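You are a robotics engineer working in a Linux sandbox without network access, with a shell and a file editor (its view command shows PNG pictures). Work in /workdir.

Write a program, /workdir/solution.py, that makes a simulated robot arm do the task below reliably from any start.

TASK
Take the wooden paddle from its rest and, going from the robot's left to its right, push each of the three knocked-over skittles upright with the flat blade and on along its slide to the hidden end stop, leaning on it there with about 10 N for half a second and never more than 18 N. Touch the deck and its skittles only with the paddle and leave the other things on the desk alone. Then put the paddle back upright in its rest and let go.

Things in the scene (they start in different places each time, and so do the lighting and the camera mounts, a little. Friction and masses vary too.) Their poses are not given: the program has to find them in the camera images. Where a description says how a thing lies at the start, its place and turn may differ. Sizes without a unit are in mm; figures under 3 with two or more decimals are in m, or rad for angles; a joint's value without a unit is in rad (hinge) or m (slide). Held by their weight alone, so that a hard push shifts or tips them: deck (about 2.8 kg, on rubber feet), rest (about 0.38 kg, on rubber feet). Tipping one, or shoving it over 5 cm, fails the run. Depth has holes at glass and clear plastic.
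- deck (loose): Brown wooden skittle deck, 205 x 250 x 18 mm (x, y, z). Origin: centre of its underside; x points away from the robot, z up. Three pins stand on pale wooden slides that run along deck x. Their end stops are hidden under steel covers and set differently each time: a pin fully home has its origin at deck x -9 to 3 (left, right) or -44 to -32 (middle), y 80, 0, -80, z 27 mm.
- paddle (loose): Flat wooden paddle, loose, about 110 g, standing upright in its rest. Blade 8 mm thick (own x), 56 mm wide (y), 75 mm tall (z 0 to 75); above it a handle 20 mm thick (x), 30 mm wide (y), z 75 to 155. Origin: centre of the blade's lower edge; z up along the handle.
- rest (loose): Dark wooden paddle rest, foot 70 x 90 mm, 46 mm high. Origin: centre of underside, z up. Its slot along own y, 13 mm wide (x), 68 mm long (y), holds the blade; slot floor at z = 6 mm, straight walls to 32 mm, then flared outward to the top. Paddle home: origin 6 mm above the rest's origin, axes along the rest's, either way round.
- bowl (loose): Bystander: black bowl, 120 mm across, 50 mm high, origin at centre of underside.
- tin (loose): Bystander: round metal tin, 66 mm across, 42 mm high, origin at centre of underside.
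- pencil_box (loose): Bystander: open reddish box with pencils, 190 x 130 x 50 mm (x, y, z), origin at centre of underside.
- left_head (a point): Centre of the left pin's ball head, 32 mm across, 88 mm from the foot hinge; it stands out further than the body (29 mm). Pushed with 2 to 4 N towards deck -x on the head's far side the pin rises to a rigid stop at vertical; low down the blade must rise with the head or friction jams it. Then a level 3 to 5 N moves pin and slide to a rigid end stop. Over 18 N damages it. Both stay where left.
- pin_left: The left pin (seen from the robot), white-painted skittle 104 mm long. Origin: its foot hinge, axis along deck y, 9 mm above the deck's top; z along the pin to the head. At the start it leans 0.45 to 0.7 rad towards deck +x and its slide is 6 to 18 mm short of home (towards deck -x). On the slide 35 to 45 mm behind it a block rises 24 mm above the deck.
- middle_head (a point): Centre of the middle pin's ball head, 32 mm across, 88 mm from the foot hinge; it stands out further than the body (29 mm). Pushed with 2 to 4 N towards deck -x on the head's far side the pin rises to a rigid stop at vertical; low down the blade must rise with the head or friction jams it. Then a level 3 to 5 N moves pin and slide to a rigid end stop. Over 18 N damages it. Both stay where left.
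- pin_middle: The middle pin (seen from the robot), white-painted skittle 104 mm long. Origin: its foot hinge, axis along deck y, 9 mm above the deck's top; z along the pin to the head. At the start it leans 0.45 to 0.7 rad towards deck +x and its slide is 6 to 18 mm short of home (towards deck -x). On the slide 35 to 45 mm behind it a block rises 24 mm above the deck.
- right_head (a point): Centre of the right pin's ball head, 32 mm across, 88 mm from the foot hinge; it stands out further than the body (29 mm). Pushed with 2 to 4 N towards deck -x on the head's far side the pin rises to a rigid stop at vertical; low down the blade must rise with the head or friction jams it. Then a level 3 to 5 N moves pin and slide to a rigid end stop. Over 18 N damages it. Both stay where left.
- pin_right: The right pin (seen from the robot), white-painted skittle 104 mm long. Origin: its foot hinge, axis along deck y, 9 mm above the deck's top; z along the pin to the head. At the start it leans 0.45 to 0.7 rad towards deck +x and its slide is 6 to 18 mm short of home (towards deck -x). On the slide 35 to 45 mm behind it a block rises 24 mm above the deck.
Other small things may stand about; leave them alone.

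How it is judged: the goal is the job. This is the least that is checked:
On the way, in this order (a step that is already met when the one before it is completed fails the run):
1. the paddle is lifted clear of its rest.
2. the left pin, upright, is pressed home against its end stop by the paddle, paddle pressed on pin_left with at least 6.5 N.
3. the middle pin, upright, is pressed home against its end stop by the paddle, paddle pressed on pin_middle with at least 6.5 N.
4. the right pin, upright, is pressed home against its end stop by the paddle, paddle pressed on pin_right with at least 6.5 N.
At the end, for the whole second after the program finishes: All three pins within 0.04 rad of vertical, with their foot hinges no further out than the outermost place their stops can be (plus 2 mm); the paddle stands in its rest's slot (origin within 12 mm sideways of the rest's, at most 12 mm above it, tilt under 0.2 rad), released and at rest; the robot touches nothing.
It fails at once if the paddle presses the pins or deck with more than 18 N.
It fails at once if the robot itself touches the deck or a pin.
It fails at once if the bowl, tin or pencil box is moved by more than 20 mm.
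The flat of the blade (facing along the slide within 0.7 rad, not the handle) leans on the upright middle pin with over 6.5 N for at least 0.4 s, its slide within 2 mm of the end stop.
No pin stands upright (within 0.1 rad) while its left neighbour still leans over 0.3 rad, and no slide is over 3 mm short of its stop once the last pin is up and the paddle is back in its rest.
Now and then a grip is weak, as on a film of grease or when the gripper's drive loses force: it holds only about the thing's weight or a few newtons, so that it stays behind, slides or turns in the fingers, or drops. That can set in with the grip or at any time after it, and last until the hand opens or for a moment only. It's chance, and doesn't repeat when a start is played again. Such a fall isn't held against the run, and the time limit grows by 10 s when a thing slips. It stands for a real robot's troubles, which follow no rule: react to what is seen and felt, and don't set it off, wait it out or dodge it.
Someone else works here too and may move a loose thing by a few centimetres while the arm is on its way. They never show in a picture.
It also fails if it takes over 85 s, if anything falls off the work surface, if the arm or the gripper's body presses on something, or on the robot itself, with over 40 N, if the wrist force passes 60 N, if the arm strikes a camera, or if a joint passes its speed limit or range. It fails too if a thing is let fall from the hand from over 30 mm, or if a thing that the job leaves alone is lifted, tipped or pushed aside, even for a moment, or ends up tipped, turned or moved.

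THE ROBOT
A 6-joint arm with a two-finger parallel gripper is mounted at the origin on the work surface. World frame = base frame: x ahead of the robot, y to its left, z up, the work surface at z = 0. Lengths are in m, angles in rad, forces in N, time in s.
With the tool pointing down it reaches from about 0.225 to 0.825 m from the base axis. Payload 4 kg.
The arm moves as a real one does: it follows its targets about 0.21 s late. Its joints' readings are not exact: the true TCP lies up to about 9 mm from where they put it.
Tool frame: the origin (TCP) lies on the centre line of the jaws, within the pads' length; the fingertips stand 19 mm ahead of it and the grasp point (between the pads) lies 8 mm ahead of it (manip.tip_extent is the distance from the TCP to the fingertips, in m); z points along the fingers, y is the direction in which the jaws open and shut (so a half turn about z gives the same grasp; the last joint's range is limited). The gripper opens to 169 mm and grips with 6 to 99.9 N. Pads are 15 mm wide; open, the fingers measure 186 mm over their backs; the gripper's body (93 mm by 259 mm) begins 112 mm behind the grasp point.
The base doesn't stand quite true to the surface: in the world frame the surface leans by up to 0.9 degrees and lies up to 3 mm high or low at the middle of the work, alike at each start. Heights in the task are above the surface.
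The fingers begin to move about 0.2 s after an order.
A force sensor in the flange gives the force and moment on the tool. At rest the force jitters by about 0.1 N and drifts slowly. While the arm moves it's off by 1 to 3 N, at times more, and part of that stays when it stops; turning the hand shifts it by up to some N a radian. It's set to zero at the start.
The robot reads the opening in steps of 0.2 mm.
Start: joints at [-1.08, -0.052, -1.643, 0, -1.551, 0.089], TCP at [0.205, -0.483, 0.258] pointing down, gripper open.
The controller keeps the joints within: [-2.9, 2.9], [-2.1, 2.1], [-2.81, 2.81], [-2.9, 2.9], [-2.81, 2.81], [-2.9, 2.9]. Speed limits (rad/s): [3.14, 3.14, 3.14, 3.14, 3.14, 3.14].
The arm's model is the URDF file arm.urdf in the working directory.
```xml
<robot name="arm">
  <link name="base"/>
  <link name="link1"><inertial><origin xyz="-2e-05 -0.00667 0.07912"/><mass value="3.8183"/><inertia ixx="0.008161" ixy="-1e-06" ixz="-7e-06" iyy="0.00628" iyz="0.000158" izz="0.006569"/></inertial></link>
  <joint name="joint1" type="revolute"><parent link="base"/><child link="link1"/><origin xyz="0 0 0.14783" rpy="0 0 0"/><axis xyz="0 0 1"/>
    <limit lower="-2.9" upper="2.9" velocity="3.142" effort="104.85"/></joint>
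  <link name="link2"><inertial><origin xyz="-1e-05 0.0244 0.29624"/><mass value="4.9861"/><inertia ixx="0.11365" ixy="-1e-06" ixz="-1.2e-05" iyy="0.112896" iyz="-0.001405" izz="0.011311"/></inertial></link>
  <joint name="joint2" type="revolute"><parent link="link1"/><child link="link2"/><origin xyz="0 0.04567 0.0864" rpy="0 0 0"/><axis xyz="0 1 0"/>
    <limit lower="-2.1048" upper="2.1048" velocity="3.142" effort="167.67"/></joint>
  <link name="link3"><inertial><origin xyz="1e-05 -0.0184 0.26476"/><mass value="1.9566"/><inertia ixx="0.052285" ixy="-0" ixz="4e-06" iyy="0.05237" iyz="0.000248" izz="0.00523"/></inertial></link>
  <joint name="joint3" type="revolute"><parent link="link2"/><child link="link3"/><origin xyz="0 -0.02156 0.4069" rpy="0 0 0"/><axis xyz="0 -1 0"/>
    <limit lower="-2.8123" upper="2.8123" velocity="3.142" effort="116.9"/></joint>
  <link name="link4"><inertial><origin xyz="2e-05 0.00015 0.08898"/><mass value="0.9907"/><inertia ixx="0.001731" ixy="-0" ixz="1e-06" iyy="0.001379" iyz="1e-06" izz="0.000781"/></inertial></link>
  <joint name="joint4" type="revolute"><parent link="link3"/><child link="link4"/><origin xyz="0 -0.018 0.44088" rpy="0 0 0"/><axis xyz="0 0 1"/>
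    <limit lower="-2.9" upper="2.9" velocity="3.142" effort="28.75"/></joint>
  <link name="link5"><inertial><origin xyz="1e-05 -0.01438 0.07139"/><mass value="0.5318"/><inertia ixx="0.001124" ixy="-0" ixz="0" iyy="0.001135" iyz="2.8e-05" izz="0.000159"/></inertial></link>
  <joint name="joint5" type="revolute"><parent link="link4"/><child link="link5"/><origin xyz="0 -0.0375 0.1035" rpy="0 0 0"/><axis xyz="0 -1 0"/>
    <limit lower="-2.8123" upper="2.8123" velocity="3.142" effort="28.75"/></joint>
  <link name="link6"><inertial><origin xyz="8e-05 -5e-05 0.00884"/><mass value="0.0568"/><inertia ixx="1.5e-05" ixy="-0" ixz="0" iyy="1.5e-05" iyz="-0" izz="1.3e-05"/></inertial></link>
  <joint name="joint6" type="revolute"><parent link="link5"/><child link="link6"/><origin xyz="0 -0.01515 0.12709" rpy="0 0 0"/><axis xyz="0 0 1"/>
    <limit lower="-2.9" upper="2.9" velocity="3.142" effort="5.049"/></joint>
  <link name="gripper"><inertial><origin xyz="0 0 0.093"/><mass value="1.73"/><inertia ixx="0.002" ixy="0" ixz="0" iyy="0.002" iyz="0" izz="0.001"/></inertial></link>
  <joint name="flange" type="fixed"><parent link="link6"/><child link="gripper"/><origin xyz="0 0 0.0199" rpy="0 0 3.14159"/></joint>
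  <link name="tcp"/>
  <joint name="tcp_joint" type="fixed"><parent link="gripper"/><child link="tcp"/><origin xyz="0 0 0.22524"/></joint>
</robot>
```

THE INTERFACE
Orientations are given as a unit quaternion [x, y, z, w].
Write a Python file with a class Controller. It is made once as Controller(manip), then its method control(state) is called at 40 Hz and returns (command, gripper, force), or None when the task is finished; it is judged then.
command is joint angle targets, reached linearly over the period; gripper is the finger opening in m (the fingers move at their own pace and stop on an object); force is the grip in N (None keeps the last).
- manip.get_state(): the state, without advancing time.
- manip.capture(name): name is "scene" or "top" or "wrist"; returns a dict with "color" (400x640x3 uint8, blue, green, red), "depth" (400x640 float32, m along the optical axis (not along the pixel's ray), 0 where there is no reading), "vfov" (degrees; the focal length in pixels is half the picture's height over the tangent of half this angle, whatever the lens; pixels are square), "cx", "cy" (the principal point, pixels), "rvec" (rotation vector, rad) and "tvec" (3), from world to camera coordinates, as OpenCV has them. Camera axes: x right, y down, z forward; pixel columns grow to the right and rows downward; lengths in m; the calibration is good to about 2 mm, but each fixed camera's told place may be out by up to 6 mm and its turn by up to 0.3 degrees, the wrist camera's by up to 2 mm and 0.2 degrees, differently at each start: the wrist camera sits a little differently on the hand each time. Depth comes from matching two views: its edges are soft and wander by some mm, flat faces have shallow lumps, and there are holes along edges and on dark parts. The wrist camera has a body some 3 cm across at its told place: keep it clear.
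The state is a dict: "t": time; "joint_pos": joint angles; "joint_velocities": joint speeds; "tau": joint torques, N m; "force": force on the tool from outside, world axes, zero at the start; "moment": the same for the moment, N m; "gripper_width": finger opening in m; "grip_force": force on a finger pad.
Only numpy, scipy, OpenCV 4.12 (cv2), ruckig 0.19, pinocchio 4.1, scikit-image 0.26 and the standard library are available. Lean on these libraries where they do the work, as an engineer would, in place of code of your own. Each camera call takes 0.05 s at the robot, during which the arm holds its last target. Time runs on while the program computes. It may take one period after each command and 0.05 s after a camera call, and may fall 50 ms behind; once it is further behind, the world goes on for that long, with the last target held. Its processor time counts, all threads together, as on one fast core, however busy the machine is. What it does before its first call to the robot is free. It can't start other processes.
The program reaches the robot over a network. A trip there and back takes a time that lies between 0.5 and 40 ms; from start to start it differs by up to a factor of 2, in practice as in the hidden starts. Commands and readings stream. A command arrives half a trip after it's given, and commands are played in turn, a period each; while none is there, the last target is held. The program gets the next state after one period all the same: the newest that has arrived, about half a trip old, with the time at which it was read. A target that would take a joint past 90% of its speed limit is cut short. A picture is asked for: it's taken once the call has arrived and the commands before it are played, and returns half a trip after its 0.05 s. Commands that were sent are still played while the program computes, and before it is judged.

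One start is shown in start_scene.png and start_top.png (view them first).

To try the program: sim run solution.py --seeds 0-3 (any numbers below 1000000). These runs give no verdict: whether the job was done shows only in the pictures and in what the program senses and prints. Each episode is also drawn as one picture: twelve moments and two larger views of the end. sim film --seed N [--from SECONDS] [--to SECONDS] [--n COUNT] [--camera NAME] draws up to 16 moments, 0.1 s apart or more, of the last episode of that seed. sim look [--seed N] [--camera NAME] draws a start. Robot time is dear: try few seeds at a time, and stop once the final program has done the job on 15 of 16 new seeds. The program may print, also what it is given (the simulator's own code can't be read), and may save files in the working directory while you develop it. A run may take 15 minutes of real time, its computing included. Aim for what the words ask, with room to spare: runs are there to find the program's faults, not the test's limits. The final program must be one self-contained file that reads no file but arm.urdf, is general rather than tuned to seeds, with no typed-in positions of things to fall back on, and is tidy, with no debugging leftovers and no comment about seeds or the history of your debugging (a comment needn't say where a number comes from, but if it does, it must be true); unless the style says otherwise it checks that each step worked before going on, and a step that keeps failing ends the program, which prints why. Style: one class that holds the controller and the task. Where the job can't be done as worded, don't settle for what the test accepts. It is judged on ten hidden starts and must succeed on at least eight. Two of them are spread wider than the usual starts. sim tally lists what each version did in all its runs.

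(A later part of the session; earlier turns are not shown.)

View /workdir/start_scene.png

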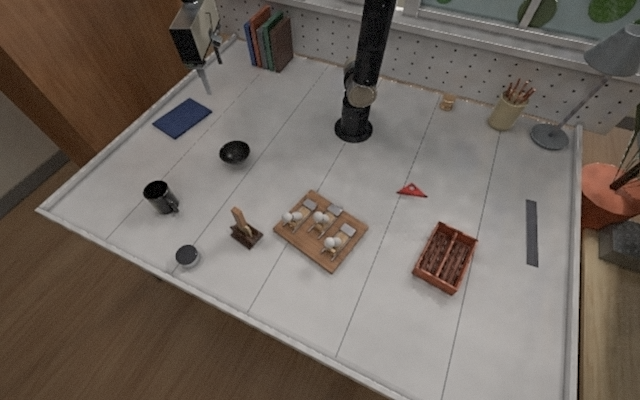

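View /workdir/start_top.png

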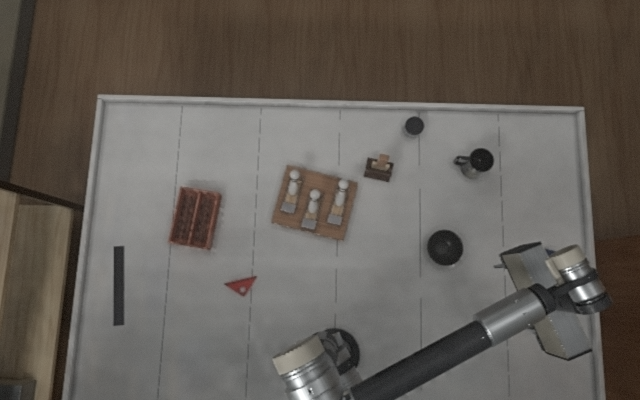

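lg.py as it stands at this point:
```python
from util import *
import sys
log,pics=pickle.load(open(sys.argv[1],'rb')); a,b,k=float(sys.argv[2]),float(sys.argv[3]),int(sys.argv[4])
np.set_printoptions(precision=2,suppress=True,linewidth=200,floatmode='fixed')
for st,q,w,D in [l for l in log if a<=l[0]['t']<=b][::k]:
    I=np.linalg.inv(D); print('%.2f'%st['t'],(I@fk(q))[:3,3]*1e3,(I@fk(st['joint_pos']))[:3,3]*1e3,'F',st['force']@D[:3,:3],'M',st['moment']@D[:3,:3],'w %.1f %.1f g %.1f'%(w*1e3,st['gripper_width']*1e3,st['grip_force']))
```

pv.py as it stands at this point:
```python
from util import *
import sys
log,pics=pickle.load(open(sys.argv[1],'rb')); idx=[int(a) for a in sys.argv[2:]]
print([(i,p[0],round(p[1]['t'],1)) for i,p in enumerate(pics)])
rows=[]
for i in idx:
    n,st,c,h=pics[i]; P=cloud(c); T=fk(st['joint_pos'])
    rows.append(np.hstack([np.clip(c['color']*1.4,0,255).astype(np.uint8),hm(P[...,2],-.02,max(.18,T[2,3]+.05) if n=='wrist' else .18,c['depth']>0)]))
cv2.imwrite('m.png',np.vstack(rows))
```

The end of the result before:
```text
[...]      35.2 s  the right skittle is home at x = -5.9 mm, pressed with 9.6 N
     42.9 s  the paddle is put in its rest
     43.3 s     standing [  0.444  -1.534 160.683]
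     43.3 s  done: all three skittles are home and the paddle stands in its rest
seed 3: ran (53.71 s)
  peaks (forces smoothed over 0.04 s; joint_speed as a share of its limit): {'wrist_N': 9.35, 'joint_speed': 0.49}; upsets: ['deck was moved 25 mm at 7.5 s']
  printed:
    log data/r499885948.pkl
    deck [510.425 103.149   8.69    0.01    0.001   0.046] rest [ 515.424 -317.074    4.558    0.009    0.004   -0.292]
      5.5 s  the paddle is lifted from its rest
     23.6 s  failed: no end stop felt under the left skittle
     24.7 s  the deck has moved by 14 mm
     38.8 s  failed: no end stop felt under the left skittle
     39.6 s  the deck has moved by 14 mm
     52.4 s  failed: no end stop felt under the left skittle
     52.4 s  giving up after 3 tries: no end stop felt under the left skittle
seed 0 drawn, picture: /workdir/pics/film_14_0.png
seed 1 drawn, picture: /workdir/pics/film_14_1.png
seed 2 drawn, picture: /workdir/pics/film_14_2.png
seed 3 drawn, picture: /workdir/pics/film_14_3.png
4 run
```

```bash
cd /workdir; python lg.py data/r499902323.pkl 26 41 12; echo;  python lg.py data/r499885948.pkl 10 24 12; python pv.py data/r499885948.pkl 6 7
```

View /workdir/m.png

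```text
26.00 [ 96.86 -82.14 194.19] [ 97.00 -73.59 194.58] F [ 3.81  0.24 -1.03] M [ 0.15 -0.10 -0.00] w 0.0 19.6 g 79.8
26.36 [ 97.81 -80.90 194.79] [ 97.69 -80.20 194.85] F [ 4.44 -1.84 -2.11] M [-0.08 -0.14  0.00] w 0.0 19.6 g 79.8
26.66 [ 97.69 -81.34 194.61] [ 97.54 -79.72 194.74] F [ 4.00 -1.33 -1.50] M [-0.07 -0.13 -0.01] w 0.0 19.6 g 79.8
26.96 [ 91.72 -81.34 194.61] [ 96.86 -80.72 194.53] F [ 4.42 -1.35 -1.58] M [-0.05 -0.15 -0.00] w 0.0 19.6 g 79.8
27.26 [ 81.22 -81.34 194.61] [ 90.10 -81.87 194.65] F [ 5.48 -0.62 -2.08] M [-0.04 -0.17  0.01] w 0.0 19.6 g 79.8
27.56 [ 70.72 -81.34 194.72] [ 78.92 -81.52 194.69] F [ 4.57 -1.14 -1.49] M [-0.04 -0.15  0.00] w 0.0 19.6 g 79.8
27.86 [ 60.22 -81.34 200.79] [ 70.13 -81.02 196.72] F [ 6.44 -0.93 -2.30] M [-0.03 -0.88  0.00] w 0.0 19.6 g 79.8
28.16 [ 49.72 -81.34 205.33] [ 59.09 -81.26 202.45] F [ 8.12 -0.76 -1.21] M [ 0.00 -1.19  0.00] w 0.0 19.6 g 79.8
28.46 [ 39.22 -81.34 208.50] [ 47.63 -81.47 206.12] F [ 7.34 -0.85 -1.59] M [ 0.00 -1.09 -0.00] w 0.0 19.6 g 79.8
28.76 [ 29.78 -81.34 209.59] [ 36.96 -81.48 208.90] F [ 7.21 -0.36 -0.15] M [-0.00 -1.03  0.00] w 0.0 19.6 g 79.8
29.06 [ 26.28 -81.34 209.59] [ 29.54 -81.48 209.54] F [ 8.57 -0.92 -1.99] M [-0.03 -1.53  0.00] w 0.0 19.6 g 79.8
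29.36 [ 24.01 -81.34 209.59] [ 26.10 -81.48 209.60] F [ 9.01 -1.26 -1.92] M [-0.01 -1.54  0.00] w 0.0 19.6 g 79.8
29.66 [ 21.73 -81.34 209.59] [ 23.61 -81.45 209.62] F [ 9.05 -1.20 -2.60] M [-0.01 -1.53 -0.00] w 0.0 19.6 g 79.8
29.96 [ 19.50 -81.34 209.59] [ 21.41 -81.46 209.67] F [ 9.53 -0.29 -2.21] M [ 0.03 -1.85  0.00] w 0.0 19.6 g 79.9
30.26 [ 18.56 -81.34 209.59] [ 20.26 -81.77 209.88] F [13.28  0.47 -3.96] M [ 0.25 -3.07 -0.01] w 0.0 19.6 g 80.0
30.56 [ 18.21 -81.34 209.59] [ 19.86 -81.96 209.92] F [13.14 -0.21 -3.49] M [ 0.25 -2.94 -0.00] w 0.0 19.6 g 80.0
30.86 [ 17.87 -81.34 209.59] [ 19.58 -82.03 209.97] F [14.31  0.25 -3.70] M [ 0.31 -3.27 -0.01] w 0.0 19.6 g 80.0
31.16 [ 17.36 -81.34 209.59] [ 19.20 -82.04 209.95] F [13.50  0.19 -3.35] M [ 0.25 -3.06 -0.01] w 0.0 19.6 g 80.0
31.46 [ 17.02 -81.34 209.59] [ 18.80 -82.14 209.95] F [13.01 -0.05 -3.30] M [ 0.25 -2.87 -0.01] w 0.0 19.6 g 79.9
31.76 [ 16.59 -81.34 209.59] [ 18.53 -82.12 209.99] F [13.86 -0.04 -3.80] M [ 0.25 -3.21 -0.01] w 0.0 19.6 g 80.0
32.06 [ 16.15 -81.34 209.59] [ 18.15 -82.12 209.97] F [13.50 -0.19 -3.14] M [ 0.21 -3.00 -0.01] w 0.0 19.6 g 80.0
32.36 [ 15.89 -81.34 209.59] [ 17.81 -82.13 209.99] F [14.22 -0.23 -3.75] M [ 0.19 -3.15 -0.01] w 0.0 19.6 g 80.0
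32.66 [ 15.38 -81.34 209.59] [ 17.46 -82.14 209.98] F [14.22 -0.69 -3.67] M [ 0.14 -3.14 -0.01] w 0.0 19.6 g 80.0
32.96 [ 15.04 -81.34 209.59] [ 17.10 -82.15 209.97] F [12.93 -0.87 -3.24] M [ 0.10 -2.90 -0.01] w 0.0 19.6 g 80.0
33.26 [ 14.66 -81.34 209.59] [ 16.81 -82.14 210.01] F [13.93 -0.80 -3.31] M [ 0.10 -3.25 -0.01] w 0.0 19.6 g 80.0
33.56 [ 14.23 -81.34 209.59] [ 16.45 -82.15 209.98] F [13.35 -0.76 -2.87] M [ 0.07 -3.00 -0.01] w 0.0 19.6 g 80.0
33.86 [ 13.99 -81.34 209.59] [ 16.17 -82.13 210.04] F [14.11 -0.79 -3.57] M [ 0.06 -3.35 -0.01] w 0.0 19.6 g 80.0
34.16 [ 13.49 -81.34 209.59] [ 15.82 -82.14 210.02] F [13.42 -1.17 -2.78] M [ 0.03 -3.12 -0.01] w 0.0 19.6 g 80.0
34.46 [ 13.23 -81.34 209.59] [ 15.43 -82.14 209.98] F [13.14 -1.34 -2.59] M [-0.02 -2.90 -0.01] w 0.0 19.6 g 80.0
34.76 [ 12.80 -81.34 209.59] [ 15.18 -82.13 210.01] F [14.11 -1.06 -2.87] M [-0.02 -3.21 -0.00] w 0.0 19.6 g 80.0
35.06 [ 12.51 -81.34 209.59] [ 14.86 -82.14 209.99] F [13.21 -1.11 -2.69] M [-0.04 -2.95 -0.00] w 0.0 19.6 g 80.0
35.36 [ 12.14 -81.34 209.59] [ 14.60 -82.13 210.05] F [13.99 -1.26 -3.37] M [-0.05 -3.25 -0.00] w 0.0 19.6 g 80.0
35.66 [ 11.82 -81.34 209.59] [ 14.28 -82.14 210.00] F [13.21 -1.41 -3.11] M [-0.08 -2.97 -0.00] w 0.0 19.6 g 80.0
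35.96 [ 11.48 -81.34 209.59] [ 14.03 -82.12 210.04] F [13.78 -1.58 -3.40] M [-0.10 -3.28 -0.01] w 0.0 19.6 g 80.0
36.26 [ 11.12 -81.34 209.59] [ 13.69 -82.12 210.02] F [12.96 -1.62 -2.92] M [-0.11 -3.00 -0.01] w 0.0 19.6 g 80.0
36.56 [ 10.84 -81.34 209.59] [ 13.44 -82.12 210.06] F [14.25 -1.42 -3.59] M [-0.12 -3.33 -0.01] w 0.0 19.6 g 80.0
36.86 [ 10.43 -81.34 209.59] [ 13.12 -82.10 210.02] F [13.00 -1.58 -2.67] M [-0.13 -3.01 -0.01] w 0.0 19.6 g 80.0
37.16 [ 10.19 -81.34 209.59] [ 12.86 -82.12 210.07] F [14.09 -1.38 -3.27] M [-0.14 -3.36 -0.01] w 0.0 19.6 g 80.0
37.46 [  9.79 -81.34 209.59] [ 12.54 -82.11 210.03] F [13.82 -1.99 -2.59] M [-0.16 -3.08 -0.01] w 0.0 19.6 g 80.0
37.76 [  9.61 -81.34 209.59] [ 12.30 -82.10 210.08] F [14.52 -2.21 -3.26] M [-0.19 -3.37 -0.01] w 0.0 19.6 g 80.0
38.06 [  9.23 -81.34 209.59] [ 12.00 -82.10 210.05] F [13.39 -1.71 -3.24] M [-0.19 -3.09 -0.01] w 0.0 19.6 g 80.0
38.36 [  9.06 -81.34 209.59] [ 11.77 -82.10 210.08] F [14.93 -2.30 -3.45] M [-0.20 -3.39 -0.01] w 0.0 19.6 g 80.0
38.66 [  8.72 -81.34 209.59] [ 11.49 -82.09 210.07] F [13.69 -1.74 -3.14] M [-0.19 -3.09 -0.02] w 0.0 19.6 g 80.0
38.96 [  8.53 -81.34 209.59] [ 11.25 -82.10 210.08] F [15.12 -1.51 -3.68] M [-0.19 -3.36 -0.01] w 0.0 19.6 g 80.0
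39.26 [  8.22 -81.34 209.59] [ 10.97 -82.10 210.05] F [13.70 -1.05 -3.34] M [-0.17 -3.06 -0.00] w 0.0 19.6 g 80.0
39.56 [  7.99 -81.34 209.59] [ 10.74 -82.08 210.08] F [14.44 -1.11 -3.78] M [-0.17 -3.33 -0.00] w 0.0 19.6 g 80.0
39.86 [  7.72 -81.34 209.59] [ 10.45 -82.11 210.06] F [13.53 -0.85 -2.85] M [-0.16 -3.05  0.00] w 0.0 19.6 g 80.0
40.16 [  7.47 -81.34 209.59] [ 10.23 -82.08 210.08] F [14.26 -1.01 -3.75] M [-0.17 -3.31 -0.01] w 0.0 19.6 g 80.0
40.46 [  7.24 -81.34 209.59] [  9.93 -82.10 210.06] F [13.46 -0.77 -2.73] M [-0.16 -3.03 -0.00] w 0.0 19.6 g 80.0
40.76 [  8.52 -81.34 209.59] [  9.75 -82.08 210.10] F [14.18 -0.69 -3.34] M [-0.17 -3.28 -0.00] w 0.0 19.6 g 80.0

10.01 [ 96.52  78.12 192.53] [ 96.32  77.80 202.90] F [ 0.16 -0.90 -3.34] M [-0.02 -0.00  0.01] w 0.0 19.6 g 80.0
10.31 [ 96.52  78.12 192.53] [ 96.49  77.70 193.48] F [-0.23 -1.59 -2.21] M [-0.02 -0.00  0.00] w 0.0 19.6 g 80.0
10.67 [ 95.73  75.24 193.16] [ 95.80  75.88 193.66] F [-0.20 -1.21 -2.29] M [-0.02  0.00 -0.00] w 0.0 19.6 g 80.0
10.97 [ 93.73  74.44 192.79] [ 95.34  75.65 192.57] F [-0.03 -0.39 -1.89] M [-0.00 -0.00 -0.00] w 0.0 19.6 g 80.0
11.27 [ 83.60  74.44 192.79] [ 92.00  74.73 191.35] F [-0.06 -0.88 -3.00] M [-0.01 -0.02  0.00] w 0.0 19.6 g 80.0
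11.57 [ 73.10  74.44 192.79] [ 81.31  74.43 192.65] F [-0.32 -0.30 -2.28] M [-0.01  0.00  0.01] w 0.0 19.6 g 80.0
11.87 [ 62.60  74.44 195.63] [ 70.83  74.45 192.90] F [ 1.10 -0.82 -3.05] M [-0.01 -0.01  0.00] w 0.0 19.6 g 80.0
12.17 [ 52.10  74.44 201.46] [ 62.30  74.60 197.51] F [ 3.38 -0.81 -2.47] M [ 0.05 -0.86  0.00] w 0.0 19.6 g 80.0
12.47 [ 41.60  74.44 205.79] [ 50.61  73.91 202.76] F [ 2.50 -1.00 -2.22] M [ 0.04 -0.83 -0.00] w 0.0 19.6 g 80.0
12.77 [ 31.36  74.44 208.71] [ 39.66  73.65 206.51] F [ 2.38 -0.88 -1.11] M [ 0.01 -0.77 -0.00] w 0.0 19.6 g 80.0
13.07 [ 26.69  74.44 209.50] [ 30.32  74.07 208.86] F [ 2.23 -0.65 -2.28] M [-0.12 -0.70  0.01] w 0.0 19.6 g 80.0
13.37 [ 23.56  74.44 209.50] [ 26.09  74.35 209.45] F [ 2.56 -0.80 -2.26] M [-0.05 -0.72  0.01] w 0.0 19.6 g 80.0
13.67 [ 21.10  74.44 209.50] [ 23.17  74.32 209.56] F [ 4.66 -0.31 -2.41] M [-0.02 -1.25  0.01] w 0.0 19.6 g 80.0
13.97 [ 18.65  74.44 209.50] [ 20.57  74.31 209.57] F [ 4.09 -0.65 -1.96] M [-0.01 -1.25  0.01] w 0.0 19.6 g 80.0
14.27 [ 16.19  74.44 209.50] [ 18.06  74.30 209.59] F [ 3.60 -0.28 -2.11] M [-0.00 -1.25  0.00] w 0.0 19.6 g 80.0
14.57 [ 14.02  74.44 209.50] [ 16.28  74.43 209.70] F [ 5.71 -1.17 -2.67] M [-0.14 -1.92  0.00] w 0.0 19.6 g 80.0
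14.87 [ 12.82  74.44 209.50] [ 15.50  74.22 209.80] F [ 7.00 -0.74 -3.81] M [ 0.07 -2.52 -0.00] w 0.0 19.6 g 80.1
15.17 [ 12.17  74.44 209.50] [ 15.08  74.11 209.88] F [ 8.20 -0.13 -4.37] M [ 0.18 -2.87 -0.01] w 0.0 19.6 g 80.1
15.47 [ 11.53  74.44 209.50] [ 14.51  74.18 209.87] F [ 8.28 -0.47 -4.10] M [ 0.13 -2.73 -0.00] w 0.0 19.6 g 80.1
15.77 [ 10.88  74.44 209.50] [ 13.86  74.17 209.88] F [ 9.36 -0.33 -3.69] M [ 0.14 -2.73  0.01] w 0.0 19.6 g 80.1
16.07 [ 10.24  74.44 209.50] [ 13.22  74.17 209.89] F [ 8.78 -0.64 -3.65] M [ 0.13 -2.71  0.01] w 0.0 19.6 g 80.1
16.37 [  9.59  74.44 209.50] [ 12.54  74.18 209.87] F [ 8.45 -0.59 -3.15] M [ 0.12 -2.70  0.00] w 0.0 19.6 g 80.1
16.67 [  8.94  74.44 209.50] [ 11.91  74.17 209.88] F [ 8.01 -0.46 -3.42] M [ 0.12 -2.68 -0.01] w 0.0 19.6 g 80.1
16.97 [  8.29  74.44 209.50] [ 11.25  74.16 209.90] F [ 7.64 -0.31 -3.57] M [ 0.13 -2.67 -0.00] w 0.0 19.6 g 80.1
17.27 [  7.64  74.44 209.50] [ 10.58  74.17 209.90] F [ 8.44 -0.05 -3.71] M [ 0.12 -2.66  0.00] w 0.0 19.6 g 80.1
17.57 [  6.99  74.44 209.50] [  9.93  74.16 209.89] F [ 8.33  0.17 -3.62] M [ 0.13 -2.65  0.01] w 0.0 19.6 g 80.1
17.87 [  6.35  74.44 209.50] [  9.28  74.15 209.90] F [ 8.31  0.10 -3.57] M [ 0.13 -2.63 -0.00] w 0.0 19.6 g 80.1
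18.17 [  5.72  74.44 209.50] [  8.65  74.15 209.90] F [ 8.85 -0.38 -3.08] M [ 0.12 -2.63  0.01] w 0.0 19.6 g 80.1
18.47 [  5.09  74.44 209.50] [  8.01  74.15 209.92] F [ 8.74 -1.19 -3.48] M [ 0.11 -2.62  0.01] w 0.0 19.6 g 80.1
18.77 [  4.46  74.44 209.50] [  7.36  74.18 209.91] F [ 8.40 -0.44 -3.28] M [ 0.09 -2.58  0.01] w 0.0 19.6 g 80.1
19.07 [  3.83  74.44 209.50] [  6.73  74.17 209.91] F [ 8.67 -0.67 -3.61] M [ 0.08 -2.57  0.01] w 0.0 19.6 g 80.1
19.37 [  3.20  74.44 209.50] [  6.09  74.18 209.91] F [ 7.72 -0.56 -2.93] M [ 0.08 -2.53 -0.00] w 0.0 19.6 g 80.1
19.67 [  2.56  74.44 209.50] [  5.47  74.14 209.93] F [ 7.97 -0.69 -2.97] M [ 0.09 -2.50  0.00] w 0.0 19.6 g 80.1
19.97 [  1.94  74.44 209.50] [  4.86  74.09 209.95] F [ 7.86 -0.04 -2.58] M [ 0.12 -2.55  0.01] w 0.0 19.6 g 80.1
20.27 [  1.31  74.44 209.50] [  4.29  74.03 209.98] F [ 7.90 -0.64 -3.25] M [ 0.15 -2.64  0.01] w 0.0 19.6 g 80.1
20.57 [  0.67  74.44 209.50] [  3.69  74.02 210.00] F [ 8.65  0.08 -3.89] M [ 0.22 -2.78  0.00] w 0.0 19.6 g 80.1
20.87 [  0.03  74.44 209.50] [  3.08  74.00 210.00] F [ 9.27  0.19 -3.93] M [ 0.25 -2.92  0.00] w 0.0 19.6 g 80.2
21.17 [ -0.62  74.44 209.50] [  2.47  74.00 210.01] F [ 9.15 -0.06 -3.99] M [ 0.26 -2.96  0.01] w 0.0 19.6 g 80.2
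21.47 [ -1.28  74.44 209.50] [  1.83  73.97 210.00] F [ 9.11 -0.07 -3.80] M [ 0.25 -2.94  0.01] w 0.0 19.6 g 80.2
21.77 [ -1.93  74.44 209.50] [  1.18  73.98 210.01] F [ 9.06 -0.37 -3.32] M [ 0.23 -2.90  0.01] w 0.0 19.6 g 80.2
22.07 [ -2.58  74.44 209.50] [  0.54  73.98 210.02] F [ 9.22  0.17 -3.69] M [ 0.23 -2.87  0.00] w 0.0 19.6 g 80.1
22.37 [ -3.23  74.44 209.50] [ -0.09  73.95 210.01] F [ 9.25 -0.05 -3.48] M [ 0.21 -2.84  0.01] w 0.0 19.6 g 80.1
22.67 [ -3.88  74.44 209.50] [ -0.73  73.95 210.03] F [ 8.78 -0.28 -3.09] M [ 0.20 -2.82  0.00] w 0.0 19.6 g 80.1
22.97 [ -4.53  74.44 209.50] [ -1.35  73.95 210.04] F [ 9.13 -0.05 -3.35] M [ 0.20 -2.78  0.01] w 0.0 19.6 g 80.1
23.27 [  0.14  74.44 209.50] [ -1.98  73.97 210.04] F [ 8.75  0.20 -3.53] M [ 0.18 -2.72  0.01] w 0.0 19.6 g 80.1
23.57 [ 27.00  74.44 209.50] [  3.91  76.16 208.35] F [-1.91  1.34 -3.11] M [ 0.25  0.26 -0.00] w 0.0 19.6 g 80.0
23.87 [ 46.83  74.44 204.65] [ 25.08  75.42 208.79] F [-0.08 -0.34 -1.58] M [0.01 0.01 0.00] w 0.0 19.6 g 80.0
[(0, 'scene', 0.0), (1, 'top', 0.0), (2, 'wrist', 1.9), (3, 'wrist', 3.4), (4, 'wrist', 5.5), (5, 'wrist', 8.3), (6, 'wrist', 10.3), (7, 'wrist', 24.7), (8, 'wrist', 25.5), (9, 'wrist', 39.6), (10, 'wrist', 40.5)]
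```

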